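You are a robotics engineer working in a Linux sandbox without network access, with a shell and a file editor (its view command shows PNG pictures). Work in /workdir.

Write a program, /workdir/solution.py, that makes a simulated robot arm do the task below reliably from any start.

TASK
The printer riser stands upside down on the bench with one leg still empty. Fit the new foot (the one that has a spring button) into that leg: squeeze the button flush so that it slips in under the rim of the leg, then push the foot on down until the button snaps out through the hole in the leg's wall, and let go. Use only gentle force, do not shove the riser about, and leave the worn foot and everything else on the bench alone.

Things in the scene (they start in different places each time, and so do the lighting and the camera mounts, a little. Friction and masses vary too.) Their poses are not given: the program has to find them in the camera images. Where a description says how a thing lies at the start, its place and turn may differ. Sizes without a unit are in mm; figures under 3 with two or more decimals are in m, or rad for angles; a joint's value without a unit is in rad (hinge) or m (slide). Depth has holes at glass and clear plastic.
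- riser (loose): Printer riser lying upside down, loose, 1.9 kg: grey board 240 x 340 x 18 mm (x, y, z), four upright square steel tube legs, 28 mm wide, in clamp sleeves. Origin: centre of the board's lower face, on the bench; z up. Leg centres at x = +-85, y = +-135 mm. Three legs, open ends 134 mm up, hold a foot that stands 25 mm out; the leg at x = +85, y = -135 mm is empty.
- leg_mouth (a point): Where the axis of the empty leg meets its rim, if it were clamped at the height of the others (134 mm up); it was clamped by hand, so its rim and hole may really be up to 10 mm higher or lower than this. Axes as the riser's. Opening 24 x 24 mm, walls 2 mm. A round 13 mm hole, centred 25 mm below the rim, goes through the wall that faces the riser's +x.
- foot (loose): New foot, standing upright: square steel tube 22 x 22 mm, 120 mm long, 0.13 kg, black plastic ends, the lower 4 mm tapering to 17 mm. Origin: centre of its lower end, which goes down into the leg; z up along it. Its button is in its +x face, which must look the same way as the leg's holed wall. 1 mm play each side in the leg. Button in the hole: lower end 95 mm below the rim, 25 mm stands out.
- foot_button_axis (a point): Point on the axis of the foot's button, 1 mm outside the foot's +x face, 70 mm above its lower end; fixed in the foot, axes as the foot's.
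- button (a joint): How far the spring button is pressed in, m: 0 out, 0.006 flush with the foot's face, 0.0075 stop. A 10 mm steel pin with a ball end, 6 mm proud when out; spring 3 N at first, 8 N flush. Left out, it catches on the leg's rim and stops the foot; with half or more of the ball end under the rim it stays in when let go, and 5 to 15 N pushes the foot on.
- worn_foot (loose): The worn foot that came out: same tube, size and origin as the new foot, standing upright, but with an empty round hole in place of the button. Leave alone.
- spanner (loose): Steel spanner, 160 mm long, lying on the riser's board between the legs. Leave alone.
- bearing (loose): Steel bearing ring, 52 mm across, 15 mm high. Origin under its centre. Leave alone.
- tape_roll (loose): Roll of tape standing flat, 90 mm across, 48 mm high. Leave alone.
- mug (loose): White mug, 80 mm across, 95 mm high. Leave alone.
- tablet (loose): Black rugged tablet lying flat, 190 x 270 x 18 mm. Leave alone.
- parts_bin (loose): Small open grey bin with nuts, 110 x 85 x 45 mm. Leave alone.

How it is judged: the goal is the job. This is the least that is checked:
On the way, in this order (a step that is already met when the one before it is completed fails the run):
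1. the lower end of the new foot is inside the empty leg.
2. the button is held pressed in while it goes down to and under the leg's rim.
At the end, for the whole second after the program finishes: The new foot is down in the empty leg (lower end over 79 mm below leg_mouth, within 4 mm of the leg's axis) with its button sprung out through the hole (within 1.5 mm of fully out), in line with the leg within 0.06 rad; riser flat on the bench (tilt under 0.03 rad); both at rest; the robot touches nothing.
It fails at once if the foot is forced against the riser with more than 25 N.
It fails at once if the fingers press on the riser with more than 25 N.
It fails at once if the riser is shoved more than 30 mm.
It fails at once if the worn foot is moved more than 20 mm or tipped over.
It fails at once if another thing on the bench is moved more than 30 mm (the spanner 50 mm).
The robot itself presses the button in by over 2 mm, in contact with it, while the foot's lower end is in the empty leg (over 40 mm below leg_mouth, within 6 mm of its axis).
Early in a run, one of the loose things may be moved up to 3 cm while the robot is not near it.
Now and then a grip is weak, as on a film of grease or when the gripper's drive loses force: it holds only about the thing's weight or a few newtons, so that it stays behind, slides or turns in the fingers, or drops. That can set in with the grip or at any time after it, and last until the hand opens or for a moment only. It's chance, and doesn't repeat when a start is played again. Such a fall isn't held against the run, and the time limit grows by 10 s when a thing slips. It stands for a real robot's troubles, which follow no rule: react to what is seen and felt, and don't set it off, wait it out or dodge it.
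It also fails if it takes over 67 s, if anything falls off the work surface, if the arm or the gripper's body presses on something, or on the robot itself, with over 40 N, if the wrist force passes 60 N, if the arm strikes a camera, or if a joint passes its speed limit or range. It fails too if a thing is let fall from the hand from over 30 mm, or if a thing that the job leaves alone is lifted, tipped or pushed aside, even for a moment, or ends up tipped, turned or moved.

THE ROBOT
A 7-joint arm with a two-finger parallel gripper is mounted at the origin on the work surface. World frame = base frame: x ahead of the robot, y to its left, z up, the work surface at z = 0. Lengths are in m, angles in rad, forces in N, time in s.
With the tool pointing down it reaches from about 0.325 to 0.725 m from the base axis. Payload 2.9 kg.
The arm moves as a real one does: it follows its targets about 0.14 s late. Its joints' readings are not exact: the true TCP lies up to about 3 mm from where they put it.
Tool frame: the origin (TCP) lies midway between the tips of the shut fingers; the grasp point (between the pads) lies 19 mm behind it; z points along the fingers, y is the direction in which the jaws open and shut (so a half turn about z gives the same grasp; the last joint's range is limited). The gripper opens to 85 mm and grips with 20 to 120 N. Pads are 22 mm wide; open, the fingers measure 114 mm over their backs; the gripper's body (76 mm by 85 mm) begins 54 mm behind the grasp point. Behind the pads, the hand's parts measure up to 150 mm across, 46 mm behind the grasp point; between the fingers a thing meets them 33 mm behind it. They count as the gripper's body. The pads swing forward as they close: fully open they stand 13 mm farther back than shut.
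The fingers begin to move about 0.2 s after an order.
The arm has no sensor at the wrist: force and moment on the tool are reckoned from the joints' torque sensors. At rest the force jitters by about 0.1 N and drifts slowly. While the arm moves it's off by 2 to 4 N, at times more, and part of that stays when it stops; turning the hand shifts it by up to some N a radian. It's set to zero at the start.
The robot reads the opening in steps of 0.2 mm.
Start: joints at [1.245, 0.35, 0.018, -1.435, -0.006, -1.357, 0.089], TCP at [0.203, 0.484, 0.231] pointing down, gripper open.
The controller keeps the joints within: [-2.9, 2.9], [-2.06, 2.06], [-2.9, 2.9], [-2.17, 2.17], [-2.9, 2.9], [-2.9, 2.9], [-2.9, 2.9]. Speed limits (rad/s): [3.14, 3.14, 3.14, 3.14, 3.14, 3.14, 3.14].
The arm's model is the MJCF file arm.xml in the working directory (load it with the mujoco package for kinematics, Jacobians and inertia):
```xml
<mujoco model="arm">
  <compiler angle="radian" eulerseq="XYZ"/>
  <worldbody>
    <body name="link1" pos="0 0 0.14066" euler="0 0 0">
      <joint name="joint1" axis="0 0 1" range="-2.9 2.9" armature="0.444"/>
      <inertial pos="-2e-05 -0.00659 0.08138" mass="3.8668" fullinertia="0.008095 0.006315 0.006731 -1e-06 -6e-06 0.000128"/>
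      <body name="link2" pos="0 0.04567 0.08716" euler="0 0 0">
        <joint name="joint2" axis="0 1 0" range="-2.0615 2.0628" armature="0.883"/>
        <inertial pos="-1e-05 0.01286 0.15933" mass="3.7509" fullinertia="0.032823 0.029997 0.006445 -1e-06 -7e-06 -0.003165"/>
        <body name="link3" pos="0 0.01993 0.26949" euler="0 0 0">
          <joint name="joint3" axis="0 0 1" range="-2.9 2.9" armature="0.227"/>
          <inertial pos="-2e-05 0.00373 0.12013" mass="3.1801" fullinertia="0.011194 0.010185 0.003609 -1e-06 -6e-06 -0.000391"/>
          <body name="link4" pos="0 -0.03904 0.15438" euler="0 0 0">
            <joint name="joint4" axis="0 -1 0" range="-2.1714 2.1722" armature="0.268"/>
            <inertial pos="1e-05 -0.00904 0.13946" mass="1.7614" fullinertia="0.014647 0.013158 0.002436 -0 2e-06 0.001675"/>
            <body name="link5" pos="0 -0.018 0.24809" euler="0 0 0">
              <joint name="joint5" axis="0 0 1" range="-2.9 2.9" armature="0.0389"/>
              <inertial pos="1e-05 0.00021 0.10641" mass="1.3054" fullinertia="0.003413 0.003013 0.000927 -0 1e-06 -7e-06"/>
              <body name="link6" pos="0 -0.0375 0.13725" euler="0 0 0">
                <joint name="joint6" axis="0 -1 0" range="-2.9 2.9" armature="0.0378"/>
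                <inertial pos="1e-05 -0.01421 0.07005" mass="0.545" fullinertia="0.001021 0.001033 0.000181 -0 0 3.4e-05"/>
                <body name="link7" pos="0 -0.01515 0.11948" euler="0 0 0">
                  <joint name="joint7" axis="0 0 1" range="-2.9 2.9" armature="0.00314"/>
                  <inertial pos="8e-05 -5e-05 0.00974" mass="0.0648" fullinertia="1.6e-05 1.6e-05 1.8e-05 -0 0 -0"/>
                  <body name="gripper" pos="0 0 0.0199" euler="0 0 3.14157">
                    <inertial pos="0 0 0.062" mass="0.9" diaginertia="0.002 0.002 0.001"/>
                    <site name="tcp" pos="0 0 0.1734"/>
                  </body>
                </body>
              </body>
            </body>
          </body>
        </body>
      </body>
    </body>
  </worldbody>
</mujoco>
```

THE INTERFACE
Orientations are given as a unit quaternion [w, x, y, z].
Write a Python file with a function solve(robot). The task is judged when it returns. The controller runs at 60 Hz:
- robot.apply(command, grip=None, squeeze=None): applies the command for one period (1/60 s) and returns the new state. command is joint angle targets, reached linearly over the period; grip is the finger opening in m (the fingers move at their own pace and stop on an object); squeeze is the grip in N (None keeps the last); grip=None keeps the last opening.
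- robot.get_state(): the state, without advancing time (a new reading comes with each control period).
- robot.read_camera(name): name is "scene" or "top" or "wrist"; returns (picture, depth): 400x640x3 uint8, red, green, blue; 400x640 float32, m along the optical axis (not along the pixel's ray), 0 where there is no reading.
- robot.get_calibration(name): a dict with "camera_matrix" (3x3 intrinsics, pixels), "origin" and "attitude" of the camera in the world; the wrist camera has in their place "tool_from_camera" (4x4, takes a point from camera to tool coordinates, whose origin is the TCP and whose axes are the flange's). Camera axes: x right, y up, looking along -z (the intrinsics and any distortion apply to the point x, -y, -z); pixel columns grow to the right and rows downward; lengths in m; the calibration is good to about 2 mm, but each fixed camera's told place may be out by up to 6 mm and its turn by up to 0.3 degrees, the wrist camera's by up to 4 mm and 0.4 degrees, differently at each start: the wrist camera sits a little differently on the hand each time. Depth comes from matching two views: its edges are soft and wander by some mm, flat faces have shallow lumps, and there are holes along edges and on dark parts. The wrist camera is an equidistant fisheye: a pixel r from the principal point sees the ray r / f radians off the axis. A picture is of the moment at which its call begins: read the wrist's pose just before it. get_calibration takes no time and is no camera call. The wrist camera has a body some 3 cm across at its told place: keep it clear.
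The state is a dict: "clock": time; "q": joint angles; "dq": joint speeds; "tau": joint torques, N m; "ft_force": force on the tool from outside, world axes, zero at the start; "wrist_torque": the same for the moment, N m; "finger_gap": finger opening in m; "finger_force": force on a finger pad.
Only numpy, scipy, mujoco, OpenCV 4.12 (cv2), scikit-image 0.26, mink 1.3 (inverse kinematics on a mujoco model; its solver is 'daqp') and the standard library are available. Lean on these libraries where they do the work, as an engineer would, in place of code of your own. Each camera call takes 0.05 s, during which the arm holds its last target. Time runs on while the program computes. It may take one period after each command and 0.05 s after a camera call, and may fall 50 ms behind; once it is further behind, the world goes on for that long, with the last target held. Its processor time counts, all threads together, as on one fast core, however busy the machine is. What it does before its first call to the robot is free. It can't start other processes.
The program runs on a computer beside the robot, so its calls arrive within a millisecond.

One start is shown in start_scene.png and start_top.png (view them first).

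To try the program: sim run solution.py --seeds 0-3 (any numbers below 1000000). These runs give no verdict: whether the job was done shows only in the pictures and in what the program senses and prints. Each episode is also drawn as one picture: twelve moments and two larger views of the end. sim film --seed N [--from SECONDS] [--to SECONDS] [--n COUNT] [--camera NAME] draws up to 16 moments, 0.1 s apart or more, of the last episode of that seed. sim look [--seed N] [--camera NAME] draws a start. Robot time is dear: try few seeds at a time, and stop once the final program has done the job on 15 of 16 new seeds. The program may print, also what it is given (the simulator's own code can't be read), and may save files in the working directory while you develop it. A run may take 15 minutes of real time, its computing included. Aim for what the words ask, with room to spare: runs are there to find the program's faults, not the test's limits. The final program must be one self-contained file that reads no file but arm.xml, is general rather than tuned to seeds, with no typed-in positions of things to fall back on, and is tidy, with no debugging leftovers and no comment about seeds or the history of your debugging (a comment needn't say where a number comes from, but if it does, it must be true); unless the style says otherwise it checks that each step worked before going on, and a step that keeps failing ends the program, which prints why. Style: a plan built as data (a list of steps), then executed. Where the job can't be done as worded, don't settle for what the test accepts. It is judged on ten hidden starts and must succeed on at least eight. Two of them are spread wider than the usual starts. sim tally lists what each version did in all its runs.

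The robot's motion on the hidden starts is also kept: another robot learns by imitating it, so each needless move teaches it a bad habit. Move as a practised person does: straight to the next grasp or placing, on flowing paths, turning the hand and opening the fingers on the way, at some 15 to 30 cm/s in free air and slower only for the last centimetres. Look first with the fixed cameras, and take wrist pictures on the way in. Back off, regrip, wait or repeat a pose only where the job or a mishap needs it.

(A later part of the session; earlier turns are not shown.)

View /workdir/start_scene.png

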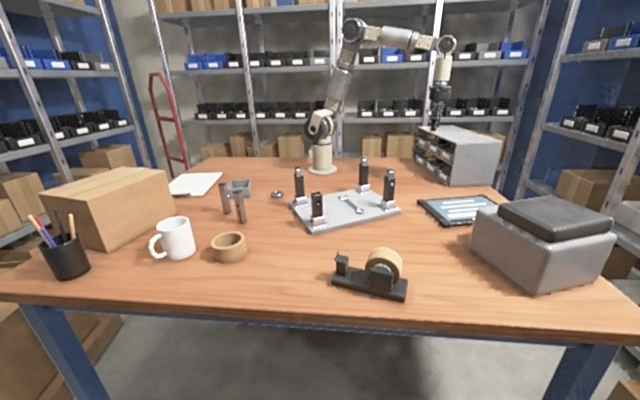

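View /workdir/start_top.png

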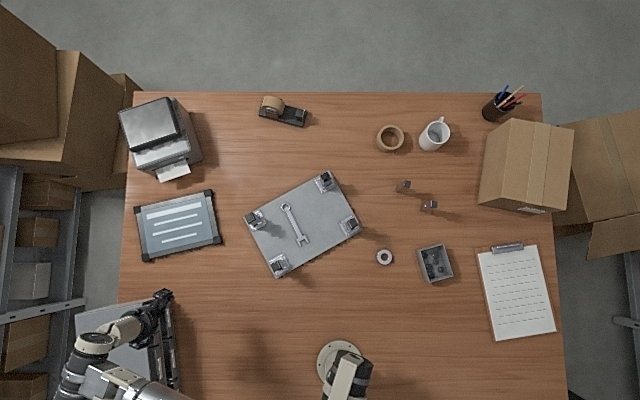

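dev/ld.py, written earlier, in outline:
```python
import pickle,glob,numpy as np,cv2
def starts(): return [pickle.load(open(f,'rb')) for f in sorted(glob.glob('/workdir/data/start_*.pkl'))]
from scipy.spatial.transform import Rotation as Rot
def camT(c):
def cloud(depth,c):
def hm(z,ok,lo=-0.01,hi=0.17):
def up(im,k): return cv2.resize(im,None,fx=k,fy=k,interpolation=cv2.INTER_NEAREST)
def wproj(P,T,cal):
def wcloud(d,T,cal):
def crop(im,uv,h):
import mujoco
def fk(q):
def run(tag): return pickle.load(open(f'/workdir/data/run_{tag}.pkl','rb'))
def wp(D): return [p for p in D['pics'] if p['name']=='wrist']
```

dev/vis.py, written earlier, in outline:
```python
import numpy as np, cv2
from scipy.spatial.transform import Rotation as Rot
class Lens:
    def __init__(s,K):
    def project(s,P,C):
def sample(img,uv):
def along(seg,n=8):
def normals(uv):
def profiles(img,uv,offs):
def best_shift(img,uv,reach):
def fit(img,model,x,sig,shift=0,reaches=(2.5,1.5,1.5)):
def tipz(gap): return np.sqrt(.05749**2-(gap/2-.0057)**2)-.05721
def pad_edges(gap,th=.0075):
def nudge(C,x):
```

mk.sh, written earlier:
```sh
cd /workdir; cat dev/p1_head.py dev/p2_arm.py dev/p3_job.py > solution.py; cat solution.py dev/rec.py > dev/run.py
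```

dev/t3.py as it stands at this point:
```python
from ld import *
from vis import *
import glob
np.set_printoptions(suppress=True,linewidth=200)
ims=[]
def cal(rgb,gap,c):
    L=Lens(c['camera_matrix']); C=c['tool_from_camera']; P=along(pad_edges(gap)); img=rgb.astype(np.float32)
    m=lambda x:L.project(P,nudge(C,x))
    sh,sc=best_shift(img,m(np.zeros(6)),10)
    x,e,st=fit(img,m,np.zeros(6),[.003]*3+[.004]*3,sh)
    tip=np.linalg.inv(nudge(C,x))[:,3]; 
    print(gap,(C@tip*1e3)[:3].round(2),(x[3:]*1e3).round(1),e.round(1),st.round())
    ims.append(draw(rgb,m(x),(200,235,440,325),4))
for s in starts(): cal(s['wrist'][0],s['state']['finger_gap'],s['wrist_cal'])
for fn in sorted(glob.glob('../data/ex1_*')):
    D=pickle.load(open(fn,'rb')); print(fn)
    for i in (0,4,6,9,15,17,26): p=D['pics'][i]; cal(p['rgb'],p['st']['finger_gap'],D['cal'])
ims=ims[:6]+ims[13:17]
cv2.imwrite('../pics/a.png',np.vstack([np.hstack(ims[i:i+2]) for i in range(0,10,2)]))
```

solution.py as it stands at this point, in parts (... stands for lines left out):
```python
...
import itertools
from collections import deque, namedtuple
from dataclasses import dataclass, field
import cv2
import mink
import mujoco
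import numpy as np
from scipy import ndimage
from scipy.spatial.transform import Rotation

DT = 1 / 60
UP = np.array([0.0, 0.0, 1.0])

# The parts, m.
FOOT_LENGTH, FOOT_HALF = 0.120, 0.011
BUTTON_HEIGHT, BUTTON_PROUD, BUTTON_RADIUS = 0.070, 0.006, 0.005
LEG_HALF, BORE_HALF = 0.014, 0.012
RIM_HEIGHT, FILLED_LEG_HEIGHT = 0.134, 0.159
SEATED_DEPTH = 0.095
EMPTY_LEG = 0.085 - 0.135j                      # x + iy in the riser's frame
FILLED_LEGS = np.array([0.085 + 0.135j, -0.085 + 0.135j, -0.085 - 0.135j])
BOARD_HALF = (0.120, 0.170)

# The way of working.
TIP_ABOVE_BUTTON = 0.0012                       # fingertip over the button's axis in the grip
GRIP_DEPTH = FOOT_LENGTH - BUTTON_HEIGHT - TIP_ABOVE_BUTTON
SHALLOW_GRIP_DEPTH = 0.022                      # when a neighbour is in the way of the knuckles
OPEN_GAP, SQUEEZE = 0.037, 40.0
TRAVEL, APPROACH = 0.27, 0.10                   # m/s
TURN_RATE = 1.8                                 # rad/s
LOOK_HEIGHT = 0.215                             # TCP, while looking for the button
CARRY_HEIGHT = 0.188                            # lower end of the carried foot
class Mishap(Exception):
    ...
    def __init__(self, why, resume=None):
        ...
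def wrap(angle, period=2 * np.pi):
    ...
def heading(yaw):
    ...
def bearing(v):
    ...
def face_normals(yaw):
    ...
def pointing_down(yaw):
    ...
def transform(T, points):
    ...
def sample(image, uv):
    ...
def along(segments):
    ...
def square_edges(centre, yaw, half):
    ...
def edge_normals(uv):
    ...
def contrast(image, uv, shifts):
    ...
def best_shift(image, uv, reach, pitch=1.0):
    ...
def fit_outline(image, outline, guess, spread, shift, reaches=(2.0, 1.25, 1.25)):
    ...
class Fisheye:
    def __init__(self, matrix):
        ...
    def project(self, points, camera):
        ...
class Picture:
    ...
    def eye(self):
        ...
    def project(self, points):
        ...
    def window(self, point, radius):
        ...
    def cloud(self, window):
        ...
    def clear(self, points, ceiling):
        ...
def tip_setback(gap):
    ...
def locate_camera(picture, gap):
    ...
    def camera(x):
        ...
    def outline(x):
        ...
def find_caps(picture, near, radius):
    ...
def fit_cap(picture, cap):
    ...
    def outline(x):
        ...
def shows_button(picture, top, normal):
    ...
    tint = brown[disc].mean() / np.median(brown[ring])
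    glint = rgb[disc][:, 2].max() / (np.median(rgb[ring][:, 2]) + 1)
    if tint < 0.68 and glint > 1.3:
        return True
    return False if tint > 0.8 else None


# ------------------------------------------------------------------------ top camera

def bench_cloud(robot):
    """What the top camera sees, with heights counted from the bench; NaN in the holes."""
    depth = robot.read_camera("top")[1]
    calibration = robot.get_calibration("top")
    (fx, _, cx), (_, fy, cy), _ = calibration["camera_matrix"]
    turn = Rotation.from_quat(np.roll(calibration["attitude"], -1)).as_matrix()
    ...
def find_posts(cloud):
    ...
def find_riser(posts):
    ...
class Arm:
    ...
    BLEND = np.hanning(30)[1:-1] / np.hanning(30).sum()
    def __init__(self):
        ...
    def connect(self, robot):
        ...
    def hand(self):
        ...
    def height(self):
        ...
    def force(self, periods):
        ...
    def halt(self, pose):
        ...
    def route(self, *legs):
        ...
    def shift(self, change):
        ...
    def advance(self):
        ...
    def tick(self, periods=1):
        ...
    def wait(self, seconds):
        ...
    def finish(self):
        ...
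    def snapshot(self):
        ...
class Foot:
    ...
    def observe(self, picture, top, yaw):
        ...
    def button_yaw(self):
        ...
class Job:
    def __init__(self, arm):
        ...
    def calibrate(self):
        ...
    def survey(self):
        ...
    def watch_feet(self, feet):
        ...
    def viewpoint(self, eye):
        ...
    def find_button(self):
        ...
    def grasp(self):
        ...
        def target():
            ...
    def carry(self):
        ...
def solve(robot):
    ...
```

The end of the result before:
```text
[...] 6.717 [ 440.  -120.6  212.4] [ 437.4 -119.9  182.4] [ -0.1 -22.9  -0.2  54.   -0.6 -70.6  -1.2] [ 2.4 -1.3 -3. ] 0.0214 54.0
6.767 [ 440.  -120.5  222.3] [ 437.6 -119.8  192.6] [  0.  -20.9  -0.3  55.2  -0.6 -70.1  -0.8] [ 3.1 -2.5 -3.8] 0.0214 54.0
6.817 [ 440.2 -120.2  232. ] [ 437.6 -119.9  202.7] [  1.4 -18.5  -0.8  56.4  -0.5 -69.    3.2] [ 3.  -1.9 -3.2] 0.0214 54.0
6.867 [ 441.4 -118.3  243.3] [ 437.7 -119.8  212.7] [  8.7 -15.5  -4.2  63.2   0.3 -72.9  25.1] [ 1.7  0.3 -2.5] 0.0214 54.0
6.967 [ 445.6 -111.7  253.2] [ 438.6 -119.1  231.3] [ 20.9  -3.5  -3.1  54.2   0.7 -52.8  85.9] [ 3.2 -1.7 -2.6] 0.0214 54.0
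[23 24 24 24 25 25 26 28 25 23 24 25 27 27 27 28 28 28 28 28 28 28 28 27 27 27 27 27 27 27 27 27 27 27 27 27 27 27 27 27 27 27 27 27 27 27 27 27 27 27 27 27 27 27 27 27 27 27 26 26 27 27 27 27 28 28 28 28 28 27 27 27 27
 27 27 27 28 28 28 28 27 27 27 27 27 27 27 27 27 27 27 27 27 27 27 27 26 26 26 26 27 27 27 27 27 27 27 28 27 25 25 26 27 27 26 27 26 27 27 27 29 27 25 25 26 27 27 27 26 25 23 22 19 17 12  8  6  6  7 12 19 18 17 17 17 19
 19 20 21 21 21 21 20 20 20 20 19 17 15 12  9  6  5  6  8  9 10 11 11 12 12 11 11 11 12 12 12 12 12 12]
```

```bash
cd /workdir/dev; python - <<'E'
s=open('p1_head.py').read()
new='''def fit_mouth(picture, guess, yaw):
    """Centre and yaw of the empty leg's rim, searched near a guess; None if it is not clear."""
    p = picture.cloud(picture.window(guess, 0.06)).reshape(-1, 3)
    p = p[(np.linalg.norm(p[:, :2] - guess[:2], axis=1) < 0.052)
          & (abs(p[:, 2] - RIM_HEIGHT) < 0.016)]
    if len(p) < 100:
        return None
    height = np.percentile(p[:, 2], 92)
    axes = face_normals(yaw)[:2]
    ring = p[p[:, 2] > height - 0.004] @ axes.T
    low, high = np.percentile(ring, [2, 98], axis=0)
    whole = abs(high - low - 2 * LEG_HALF).max() < 0.005
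    centre = np.r_[((low + high) / 2 @ axes if whole else guess)[:2], height + RIM_ROUNDING]

    def edges(x):
        return np.concatenate([square_edges(np.r_[x[:2], centre[2]], x[2], half)
                               for half in (LEG_HALF, BORE_HALF)])

    start = np.r_[centre[:2], yaw]
    clear = picture.clear(edges(start), height + 0.008).all(1)
    if clear.sum() < 12:
        return None

    def outline(x):
        return picture.project(edges(x)[clear])

    image = picture.rgb.astype(np.float32)
    shift, _ = best_shift(image, outline(start), 4, 0.5)
    x, found = fit_outline(image, outline, start, [0.004, 0.004, 0.03], shift, (1.0, 0.875))
    return (np.r_[x[:2], centre[2]], x[2]) if found > 0.6 else None


Held = namedtuple("Held", "end pitch depth")
Held.__doc__ = """A foot in the hand: its lower end in the tool frame, how far it is turned about
the jaws' axis, and how far its top lies behind the fingertips."""


def fit_held(picture):
    """How the foot sits between the pads, from a picture in the tool frame; None if it does not."""
    p = picture.cloud(np.s_[80:400:2, 270:350:2]).reshape(-1, 3)
    p = p[(abs(p[:, 1]) < 0.006) & (abs(p[:, 0]) < 0.05) & (abs(p[:, 2] - 0.02) < 0.078)]
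    front = p[(p[:, 2] > 0.0) & (p[:, 2] < 0.055)]
    if len(front) < 50:
        return None
    slope, offset = np.polyfit(front[:, 2], front[:, 0], 1)
    for tolerance in (0.003, 0.0015, 0.0012):
        front = p[abs(p[:, 0] - offset - slope * p[:, 2]) < tolerance]
        if len(front) < 50:
            return None
        slope, offset = np.polyfit(front[:, 2], front[:, 0], 1)
    pitch = np.arctan(slope)
    axis, normal = np.array([[np.sin(pitch), 0, np.cos(pitch)], [np.cos(pitch), 0, -np.sin(pitch)]])
    behind = offset * normal[0] - p @ normal
    top = p[(behind > 0.003) & (behind < 0.016) & (p @ axis < 0.0)] @ axis
    if len(top) < 15 or np.median(abs(top - np.median(top))) > 0.0015:
        return None
    depth = -np.median(top)
    end = (offset * normal[0] - FOOT_HALF) * normal + (FOOT_LENGTH - depth) * axis
    across = np.array([0, FOOT_HALF, 0])
    brow = FOOT_HALF * normal - TAPER * axis
    edges = [[brow - across, brow], [brow, brow + across]]
    edges += [[brow + s * across - k * axis, brow + s * across - (k + 0.02) * axis]
              for s in (-1, 1) for k in (0.0, 0.02)]
    points = along(edges) + end

    def outline(x):
        return picture.project(points + np.r_[x, 0])

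    x, found = fit_outline(picture.rgb.astype(np.float32), outline, [0, 0], [0.0005, 0.001], 0.0)
    return Held(end + np.r_[x, 0], pitch, depth)


# ------------------------------------------------------------------------ top camera
'''
s=s.replace('# ------------------------------------------------------------------------ top camera\n',new)
s=s.replace("FOOT_LENGTH, FOOT_HALF = 0.120, 0.011","FOOT_LENGTH, FOOT_HALF, TAPER = 0.120, 0.011, 0.004")
s=s.replace("SEATED_DEPTH = 0.095\n","RIM_ROUNDING = 0.001                            # soft depth shows the thin rim this much too low\nSEATED_DEPTH = 0.095\n")
open('p1_head.py','w').write(s)
E
sh mk.sh; cat > t8.py <<'E'
import sys; sys.path.insert(0,'..')
from ld import *
from vis import draw
import solution as S,time
rows=[]
for t in sys.argv[1:]:
    D=run(t); P=wp(D); L=S.Fisheye(D['cal']['camera_matrix']); k=[i for i,p in enumerate(P) if p['st']['finger_gap']<.03][0]; print(t,D['job']['mouth'],D['job']['leg_yaw']); row=[]
    for p in P[k:]:
        T=fk(p['st']['q']); t0=time.time()
        pt=S.Picture(p['rgb'],p['d'],L,D['mount']); pw=S.Picture(p['rgb'],p['d'],L,T@D['mount'])
        h=S.fit_held(pt); m=S.fit_mouth(pw,D['job']['mouth'],D['job']['leg_yaw'])
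        print(round(p['st']['clock'],2),round(time.time()-t0,3),h and ((h.end*1e3).round(2),round(h.pitch*1e3,1),round(h.depth*1e3,2)),m and ((m[0]*1e3).round(2),round(m[1],3)),(T[:3,3]*1e3).round())
        if m:
            uv=np.vstack([pw.project(S.square_edges(m[0],m[1],a)).reshape(-1,2) for a in (.014,.012)]); c=uv.mean(0).round()
            if h: uv=np.vstack([uv,pt.project(h.end+np.array([[.011,y,-.004] for y in (-.011,0,.011)]))])
            row.append(draw(p['rgb'],uv,(c[0]-30,c[1]-25,c[0]+30,c[1]+35),6))
    rows.append(np.hstack((row+[np.zeros((360,360,3),np.uint8)]*5)[:5]))
cv2.imwrite('../pics/a.png',np.vstack(rows))
E
python t8.py 0.36379 0.34628 0.35771 0.37074
```

View /workdir/pics/a.png

```text
0.36379 [0.64265777 0.20313399 0.134     ] 2.2690428562545915
5.77 0.007 (array([-1.14,  0.92, 69.08]), np.float64(0.4), np.float64(50.92)) None [ 440. -121.   69.]
6.13 0.006 (array([-0.15, -0.59, 74.28]), np.float64(1.1), np.float64(45.73)) None [ 436. -120.   76.]
6.5 0.006 (array([-0.14, -0.44, 74.27]), np.float64(3.2), np.float64(45.73)) None [ 437. -120.  140.]
6.87 0.006 (array([-0.04, -0.7 , 74.24]), np.float64(5.7), np.float64(45.76)) None [ 438. -120.  213.]
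7.23 0.006 (array([-0.07, -0.38, 74.28]), np.float64(6.6), np.float64(45.72)) None [455. -94. 259.]
7.6 0.018 (array([-0.47, -0.31, 74.3 ]), np.float64(2.7), np.float64(45.71)) (array([642.25, 204.77, 138.55]), np.float64(2.264)) [500. -20. 261.]
7.97 0.018 (array([-0.14, -0.35, 74.38]), np.float64(3.9), np.float64(45.62)) (array([641.99, 203.73, 138.35]), np.float64(2.26)) [546.  50. 261.]
8.33 0.008 (array([-0.15, -0.42, 74.46]), np.float64(5.2), np.float64(45.54)) None [591. 121. 262.]
8.7 0.009 (array([-0.97, -0.29, 74.43]), np.float64(2.8), np.float64(45.57)) None [637. 189. 262.]
8.9 0.018 (array([-0.5 , -0.41, 74.39]), np.float64(3.4), np.float64(45.62)) (array([643.06, 202.71, 137.24]), np.float64(2.257)) [646. 216. 261.]
9.9 0.007 (array([-0.86, -0.45, 74.37]), np.float64(5.3), np.float64(45.64)) None [644. 200. 227.]
0.34628 [0.47951847 0.09173931 0.134     ] -2.2665170579252156
6.0 0.005 (array([-0.76,  1.96, 70.58]), np.float64(-0.9), np.float64(49.42)) None [ 560. -290.   70.]
6.37 0.005 (array([-1.45,  1.32, 75.42]), np.float64(2.5), np.float64(44.58)) None [ 561. -290.   75.]
6.73 0.002 None None [ 560. -291.  139.]
7.1 0.002 None None [ 560. -291.  212.]
7.47 0.007 None (array([486.06,  84.76, 129.67]), np.float64(-2.268)) [ 552. -256.  258.]
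7.83 0.002 None None [ 537. -153.  261.]
8.2 0.008 None (array([485.49,  83.66, 127.85]), np.float64(-2.261)) [517. -58. 261.]
8.57 0.009 None (array([485.47,  83.  , 126.81]), np.float64(-2.269)) [499.  37. 262.]
8.83 0.009 None (array([485.43,  82.8 , 128.47]), np.float64(-2.267)) [491.  81. 262.]
9.83 0.01 None (array([485.2 ,  82.71, 128.95]), np.float64(-2.266)) [480.  92. 227.]
0.35771 [0.60582375 0.34899871 0.134     ] 1.9528418149813496
6.37 0.004 (array([-1.52,  0.01, 71.77]), np.float64(1.3), np.float64(48.23)) None [ 506. -195.   71.]
6.73 0.003 (array([-1.71,  0.09, 71.73]), np.float64(0.6), np.float64(48.28)) None [ 503. -194.   72.]
7.1 0.003 (array([-1.89, -0.11, 71.7 ]), np.float64(-2.9), np.float64(48.29)) None [ 505. -196.  137.]
7.47 0.003 (array([-1.95, -0.13, 71.78]), np.float64(-3.4), np.float64(48.22)) None [ 505. -196.  210.]
7.83 0.003 (array([-1.93, -0.22, 71.71]), np.float64(-4.6), np.float64(48.29)) None [ 511. -162.  253.]
8.2 0.003 (array([-1.84, -0.16, 71.76]), np.float64(-0.2), np.float64(48.24)) None [533. -62. 257.]
8.57 0.003 (array([-1.84, -0.21, 71.73]), np.float64(-2.2), np.float64(48.27)) None [551.  28. 259.]
8.93 0.004 (array([-1.87, -0.26, 71.79]), np.float64(-2.4), np.float64(48.2)) None [571. 121. 260.]
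9.3 0.011 (array([-1.82, -0.3 , 71.77]), np.float64(-2.0), np.float64(48.23)) (array([601.81, 350.96, 132.91]), np.float64(1.954)) [589. 217. 260.]
9.67 0.012 (array([-1.77, -0.12, 71.8 ]), np.float64(-1.0), np.float64(48.19)) (array([602.16, 350.77, 132.78]), np.float64(1.981)) [609. 308. 261.]
9.93 0.012 (array([-1.96, -0.2 , 71.89]), np.float64(-2.7), np.float64(48.11)) (array([601.96, 350.05, 133.4 ]), np.float64(1.944)) [614. 353. 260.]
10.93 0.006 (array([-1.77,  0.09, 71.84]), np.float64(0.0), np.float64(48.16)) None [607. 347. 226.]
0.37074 [0.59598915 0.21833085 0.134     ] 2.2929382125952316
6.25 0.004 (array([ 0.07,  1.1 , 70.06]), np.float64(4.4), np.float64(49.94)) None [ 635. -304.   70.]
6.62 0.004 (array([ 0.16,  0.88, 70.05]), np.float64(4.1), np.float64(49.95)) None [ 634. -303.   74.]
6.98 0.003 (array([ 0.01,  0.49, 70.11]), np.float64(3.5), np.float64(49.89)) None [ 635. -304.  138.]
7.35 0.004 (array([ 0.08,  0.62, 70.05]), np.float64(1.8), np.float64(49.95)) None [ 635. -304.  212.]
7.72 0.004 (array([-0.03,  0.54, 70.03]), np.float64(2.3), np.float64(49.97)) None [ 631. -267.  258.]
8.08 0.011 (array([ 0.06,  0.5 , 69.98]), np.float64(3.9), np.float64(50.02)) (array([598.34, 229.54, 123.78]), np.float64(2.31)) [ 623. -166.  261.]
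8.45 0.011 (array([ 0.  ,  0.52, 69.97]), np.float64(3.7), np.float64(50.03)) (array([598.05, 226.28, 124.02]), np.float64(2.299)) [615. -64. 261.]
8.82 0.012 (array([-0.31,  0.5 , 69.94]), np.float64(2.5), np.float64(50.06)) (array([597.32, 225.61, 123.19]), np.float64(2.283)) [605.  30. 262.]
9.18 0.006 (array([-0.01,  0.5 , 69.95]), np.float64(3.2), np.float64(50.05)) None [594. 130. 264.]
9.57 0.013 (array([-0.24,  0.49, 69.96]), np.float64(1.7), np.float64(50.04)) (array([597.48, 223.3 , 123.54]), np.float64(2.304)) [586. 208. 263.]
10.57 0.007 (array([ 0.2 , -0.28, 69.95]), np.float64(0.4), np.float64(50.05)) None [596. 218. 228.]
```

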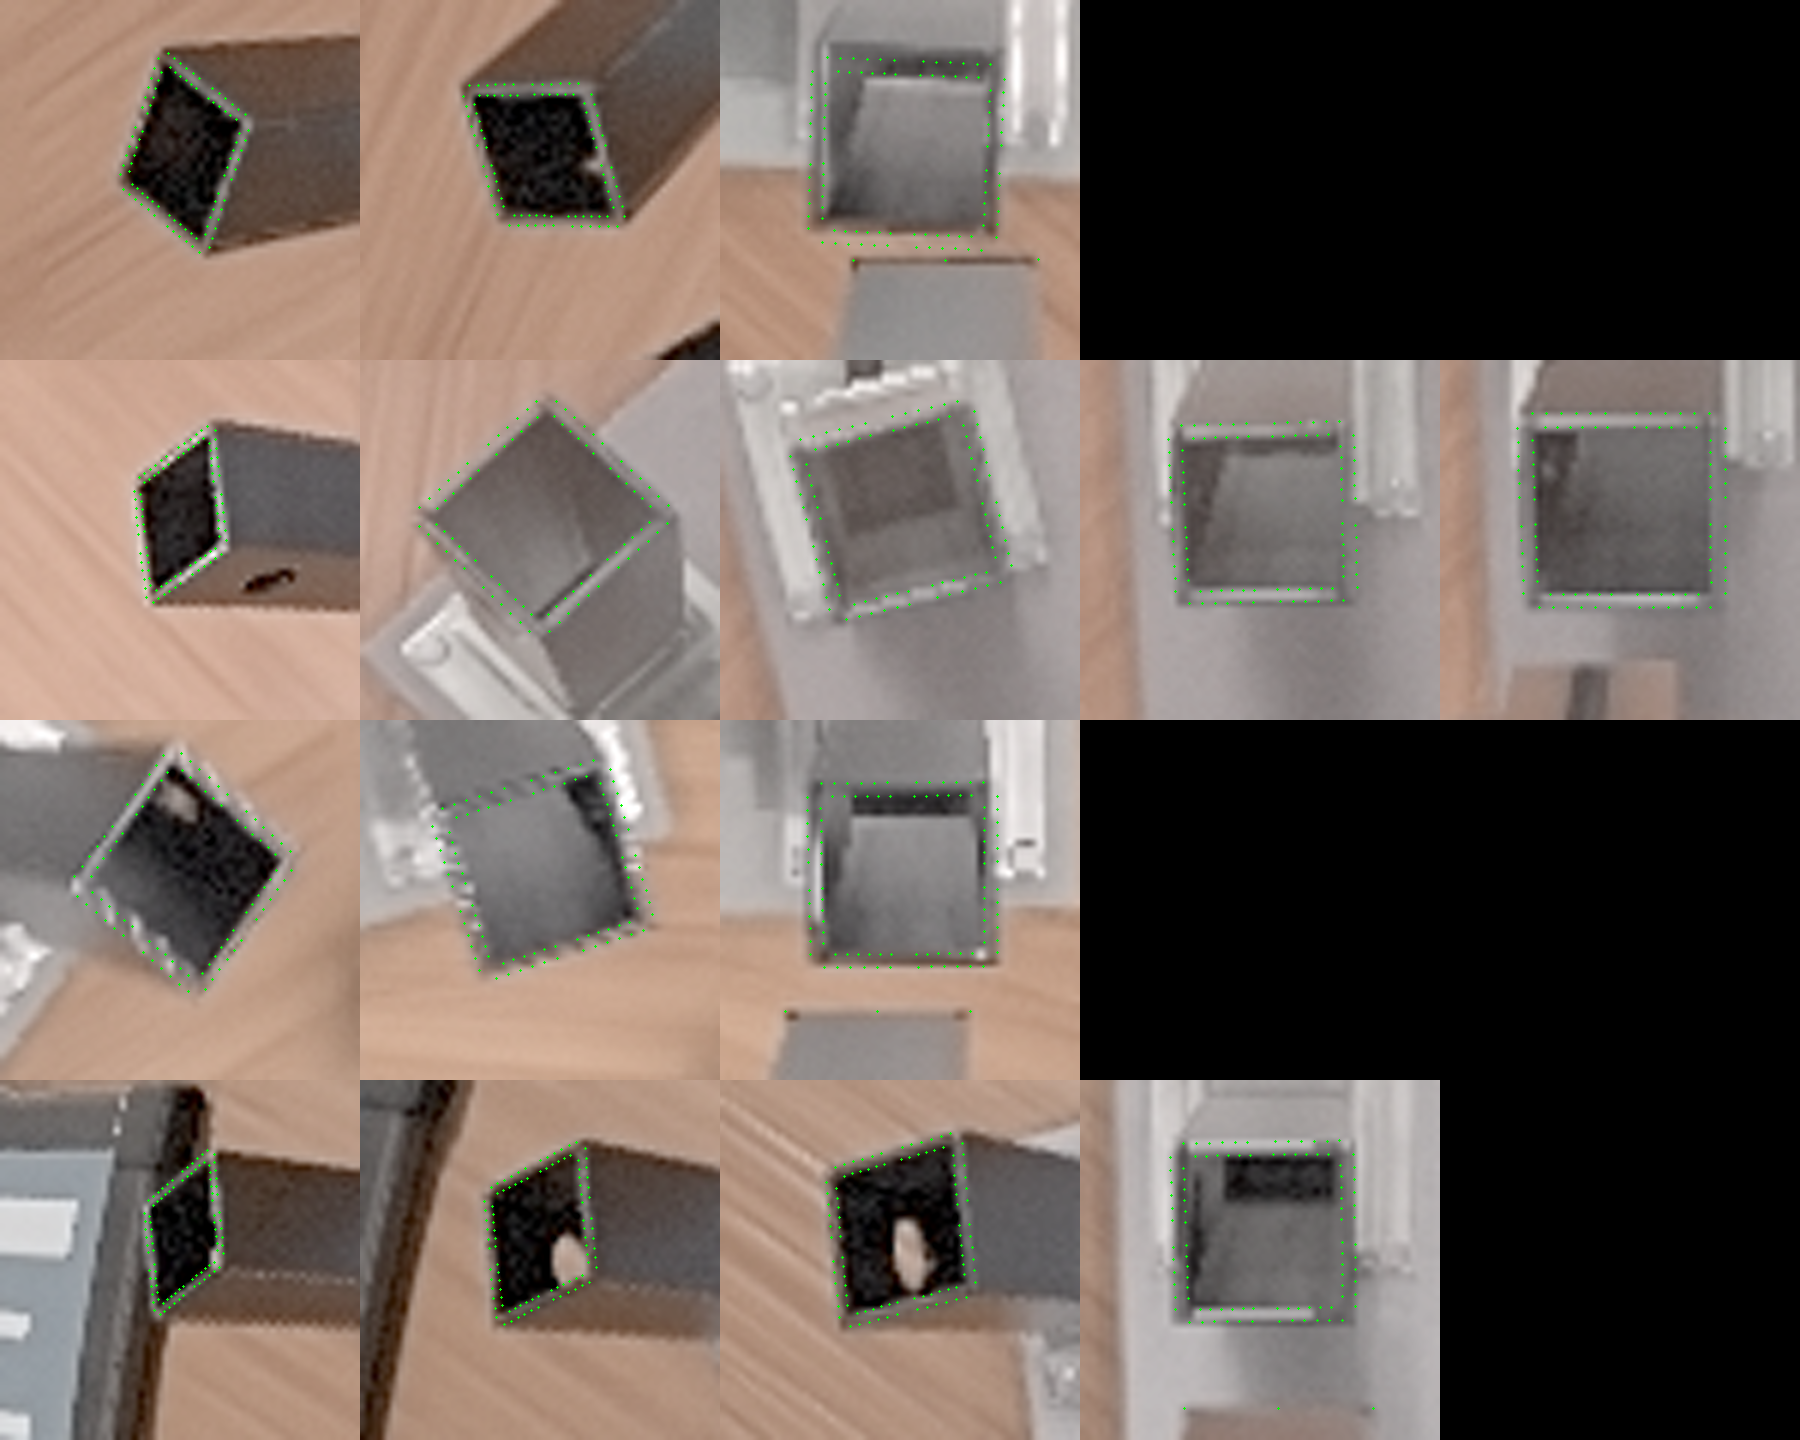

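```bash
cd /workdir/dev; python - <<'E'
s=open('p1_head.py').read()
a=s.index('def fit_mouth'); b=s.index('Held = namedtuple')
new='''def fit_mouth(picture, guess, yaw):
    """Centre and yaw of the empty leg's rim, searched near a guess; None if it is not clear.

    Depth places the walls to a pixel or so; the rim's edges in colour then refine that.
    """
    p = picture.cloud(picture.window(guess, 0.06)).reshape(-1, 3)
    p = p[(np.linalg.norm(p[:, :2] - guess[:2], axis=1) < 0.052)
          & (abs(p[:, 2] - RIM_HEIGHT + 0.003) < 0.019)]
    if len(p) < 100:
        return None
    height = np.percentile(p[:, 2], 92)
    normals = face_normals(yaw)
    low, high = np.percentile(p[p[:, 2] > height - 0.006] @ normals[:2].T, [2, 98], axis=0)
    whole = abs(high - low - 2 * LEG_HALF).max() < 0.005
    centre = np.r_[((low + high) / 2 @ normals[:2] if whole else guess)[:2], height + RIM_ROUNDING]

    def edges(x):
        return np.concatenate([square_edges(np.r_[x[:2], centre[2]], x[2], half)
                               for half in (LEG_HALF, BORE_HALF)])

    clear = picture.clear(edges([*centre[:2], yaw]), height + 0.008).all(1)
    wall, p = (LEG_HALF + BORE_HALF) / 2, p[p[:, 2] > height - 0.012]
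    for _ in range(2):
        out = (p - centre) @ normals.T
        # Of each wall the camera sees the outer or the inner face, or only the top.
        seen = wall + 0.001 * np.clip((normals @ (picture.eye - centre) - wall) / 0.03, -1, 1)
        misses = np.full(4, np.nan)
        for k in range(4):
            on_wall = (abs(out[:, k] - seen[k]) < 0.004) & (abs(out[:, k - 1]) < 0.009)
            if on_wall.sum() > 12 and (clear[k] or clear[k + 4]):
                misses[k] = np.median(out[on_wall, k]) - seen[k]
        pairs = np.array([misses[:2], -misses[2:]])
        if np.isnan(pairs).all(0).any():
            return None
        centre += np.nanmean(pairs, axis=0) @ normals[:2]

    def outline(x):
        return picture.project(edges(x)[clear])

    start, image = np.r_[centre[:2], yaw], picture.rgb.astype(np.float32)
    shift, _ = best_shift(image, outline(start), 1.5, 0.25)
    x, found = fit_outline(image, outline, start, [0.0008, 0.0008, 0.03], shift, (0.875,))
    return (np.r_[x[:2], centre[2]], x[2], centre, found, clear.sum())


'''
open('p1_head.py','w').write(s[:a]+new+s[b:])
E
sh mk.sh; cat > t9.py <<'E'
import sys; sys.path.insert(0,'..')
from ld import *
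from vis import draw
import solution as S,time
ims=[]
def do(p,T,L,mount,g,yaw):
    pw=S.Picture(p['rgb'],p['d'],L,T@mount)
    if np.linalg.norm(pw.eye[:2]-g[:2])>.15: return g
    m=S.fit_mouth(pw,g,yaw)
    if m:
        print(len(ims),(m[0]*1e3).round(2),round(m[1]-yaw,3),'depth-rgb (tool)',((m[2]-m[0])@T[:3,:2]*1e3).round(2),round(m[3],2),m[4],((T[:3,3]-m[0])*1e3).round())
        uv=np.vstack([pw.project(S.square_edges(m[0],m[1],a)).reshape(-1,2) for a in (.014,.012)]); c=uv.mean(0).round()
        ims.append(draw(p['rgb'],uv,(c[0]-26,c[1]-26,c[0]+26,c[1]+26),6)); return m[0]
    print('none'); return g
for t in sys.argv[1:]:
    print(t)
    if t.startswith('ex1'):
        D=pickle.load(open(f'../data/{t}.pkl','rb')); L=S.Fisheye(D['cal']['camera_matrix']); g=np.r_[D['leg'],.134]; p=D['pics'][0]
        M=S.locate_camera(S.Picture(p['rgb'],p['d'],L,D['cal']['tool_from_camera']),.085338)
        for p in D['pics'][22:]: g=do(p,p['T'],L,M,g,D['yaw'])
    else:
        D=run(t); P=wp(D); L=S.Fisheye(D['cal']['camera_matrix']); k=[i for i,p in enumerate(P) if p['st']['finger_gap']<.03][0]; g=D['job']['mouth']
        for p in P[k:]: g=do(p,fk(p['st']['q']),L,D['mount'],g,D['job']['leg_yaw'])
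ims+=[ims[0]*0]*(-len(ims)%6)
cv2.imwrite('../pics/a.png',np.vstack([np.hstack(ims[i:i+6]) for i in range(0,len(ims),6)]))
E
python t9.py 0.36379 0.34628 0.35771 0.37074 ex1_0.480 ex1_0.595 ex1_0.607 ex1_0.643
```

View /workdir/pics/a.png

```text
0.36379
0 [641.03 201.75 137.54] 0.009 depth-rgb (tool) [ 0.09 -0.59] 0.83 6 [ -4. -13. 124.]
1 [641.45 201.21 136.79] -0.016 depth-rgb (tool) [ 0.26 -0.67] 0.94 16 [  5.  14. 125.]
2 [641.85 200.54 139.36] -0.003 depth-rgb (tool) [-0.13  0.06] 1.0 7 [ 2. -1. 87.]
0.34628
3 [485.5   83.72 127.58] 0.006 depth-rgb (tool) [-0.61  0.77] 0.88 16 [  32. -142.  134.]
4 [485.56  82.91 125.85] -0.002 depth-rgb (tool) [-0.14  0.09] 0.75 16 [ 14. -46. 136.]
5 [485.37  82.7  128.04] -0.004 depth-rgb (tool) [-0.46 -0.96] 0.94 16 [  6.  -1. 134.]
6 [485.28  82.61 128.59] 0.001 depth-rgb (tool) [-0.43  0.14] 1.0 16 [-6.  9. 99.]
0.35771
7 [601.87 351.03 132.73] 0.002 depth-rgb (tool) [-0.28 -0.63] 0.88 16 [ -13. -134.  127.]
8 [602.27 350.79 132.48] 0.024 depth-rgb (tool) [ 0.53 -0.38] 0.88 16 [  6. -42. 129.]
9 [601.97 350.02 133.18] -0.01 depth-rgb (tool) [ 0.38 -0.76] 0.81 16 [ 12.   3. 126.]
10 [602.2  348.13 135.38] -0.008 depth-rgb (tool) [0.12 0.35] 0.8 10 [ 5. -1. 91.]
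0.37074
11 [596.9  224.26 121.18] 0.009 depth-rgb (tool) [-0.7  -0.03] 0.88 16 [ -3. -94. 143.]
12 [597.38 223.1  122.44] 0.001 depth-rgb (tool) [-0.92 -1.03] 0.88 16 [-11. -15. 141.]
none
ex1_0.480
13 [485.55  83.27 127.22] -0.007 depth-rgb (tool) [ 0.74 -0.36] 0.88 16 [ -3. -10. 123.]
14 [485.22  83.16 127.3 ] -0.008 depth-rgb (tool) [ 0.13 -0.91] 0.88 16 [ -6.   7. 123.]
15 [485.68  82.91 127.43] -0.008 depth-rgb (tool) [-0.06 -0.54] 0.87 15 [ -6.   8. 123.]
16 [485.75  82.85 127.77] 0.009 depth-rgb (tool) [ 0.4  -0.09] 0.88 16 [-6.  8. 82.]
ex1_0.595
17 [597.12 223.52 120.95] 0.012 depth-rgb (tool) [-0.53 -0.46] 0.87 15 [-13. -44. 133.]
18 [596.76 223.14 122.19] 0.002 depth-rgb (tool) [-0.02 -0.77] 0.88 16 [ -2.  -7. 128.]
19 [597.34 223.53 122.52] 0.009 depth-rgb (tool) [-0.56 -0.78] 1.0 16 [ -2.  -7. 128.]
20 [597.64 223.18 123.11] 0.013 depth-rgb (tool) [-0.24 -0.22] 0.94 16 [-2. -6. 87.]
ex1_0.607
21 [601.7  349.76 132.61] 0.007 depth-rgb (tool) [0.4  0.29] 0.88 16 [ -5. -38. 121.]
22 [601.69 349.49 132.79] 0.001 depth-rgb (tool) [-0.48 -0.45] 0.94 16 [  4.  -1. 118.]
23 [601.79 349.02 133.55] -0.004 depth-rgb (tool) [-0.63 -0.64] 0.88 16 [  5.  -1. 116.]
24 [601.93 349.18 133.61] 0.0 depth-rgb (tool) [ 0.29 -0.15] 0.94 16 [ 5. -2. 77.]
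ex1_0.643
25 [640.69 203.75 136.8 ] -0.011 depth-rgb (tool) [0.52 0.03] 0.94 16 [-54. -86. 117.]
26 [640.17 202.39 136.24] 0.009 depth-rgb (tool) [ 0.   -0.55] 0.81 16 [-12. -17. 115.]
27 [639.48 201.93 135.59] -0.002 depth-rgb (tool) [ 0.47 -0.64] 0.75 16 [  3.   1. 114.]
28 [639.74 202.04 136.68] -0.007 depth-rgb (tool) [ 0.37 -0.67] 0.75 16 [  3.   1. 113.]
29 [640.03 202.17 138.15] -0.01 depth-rgb (tool) [0.79 0.37] 0.81 16 [ 3.  0. 71.]
```

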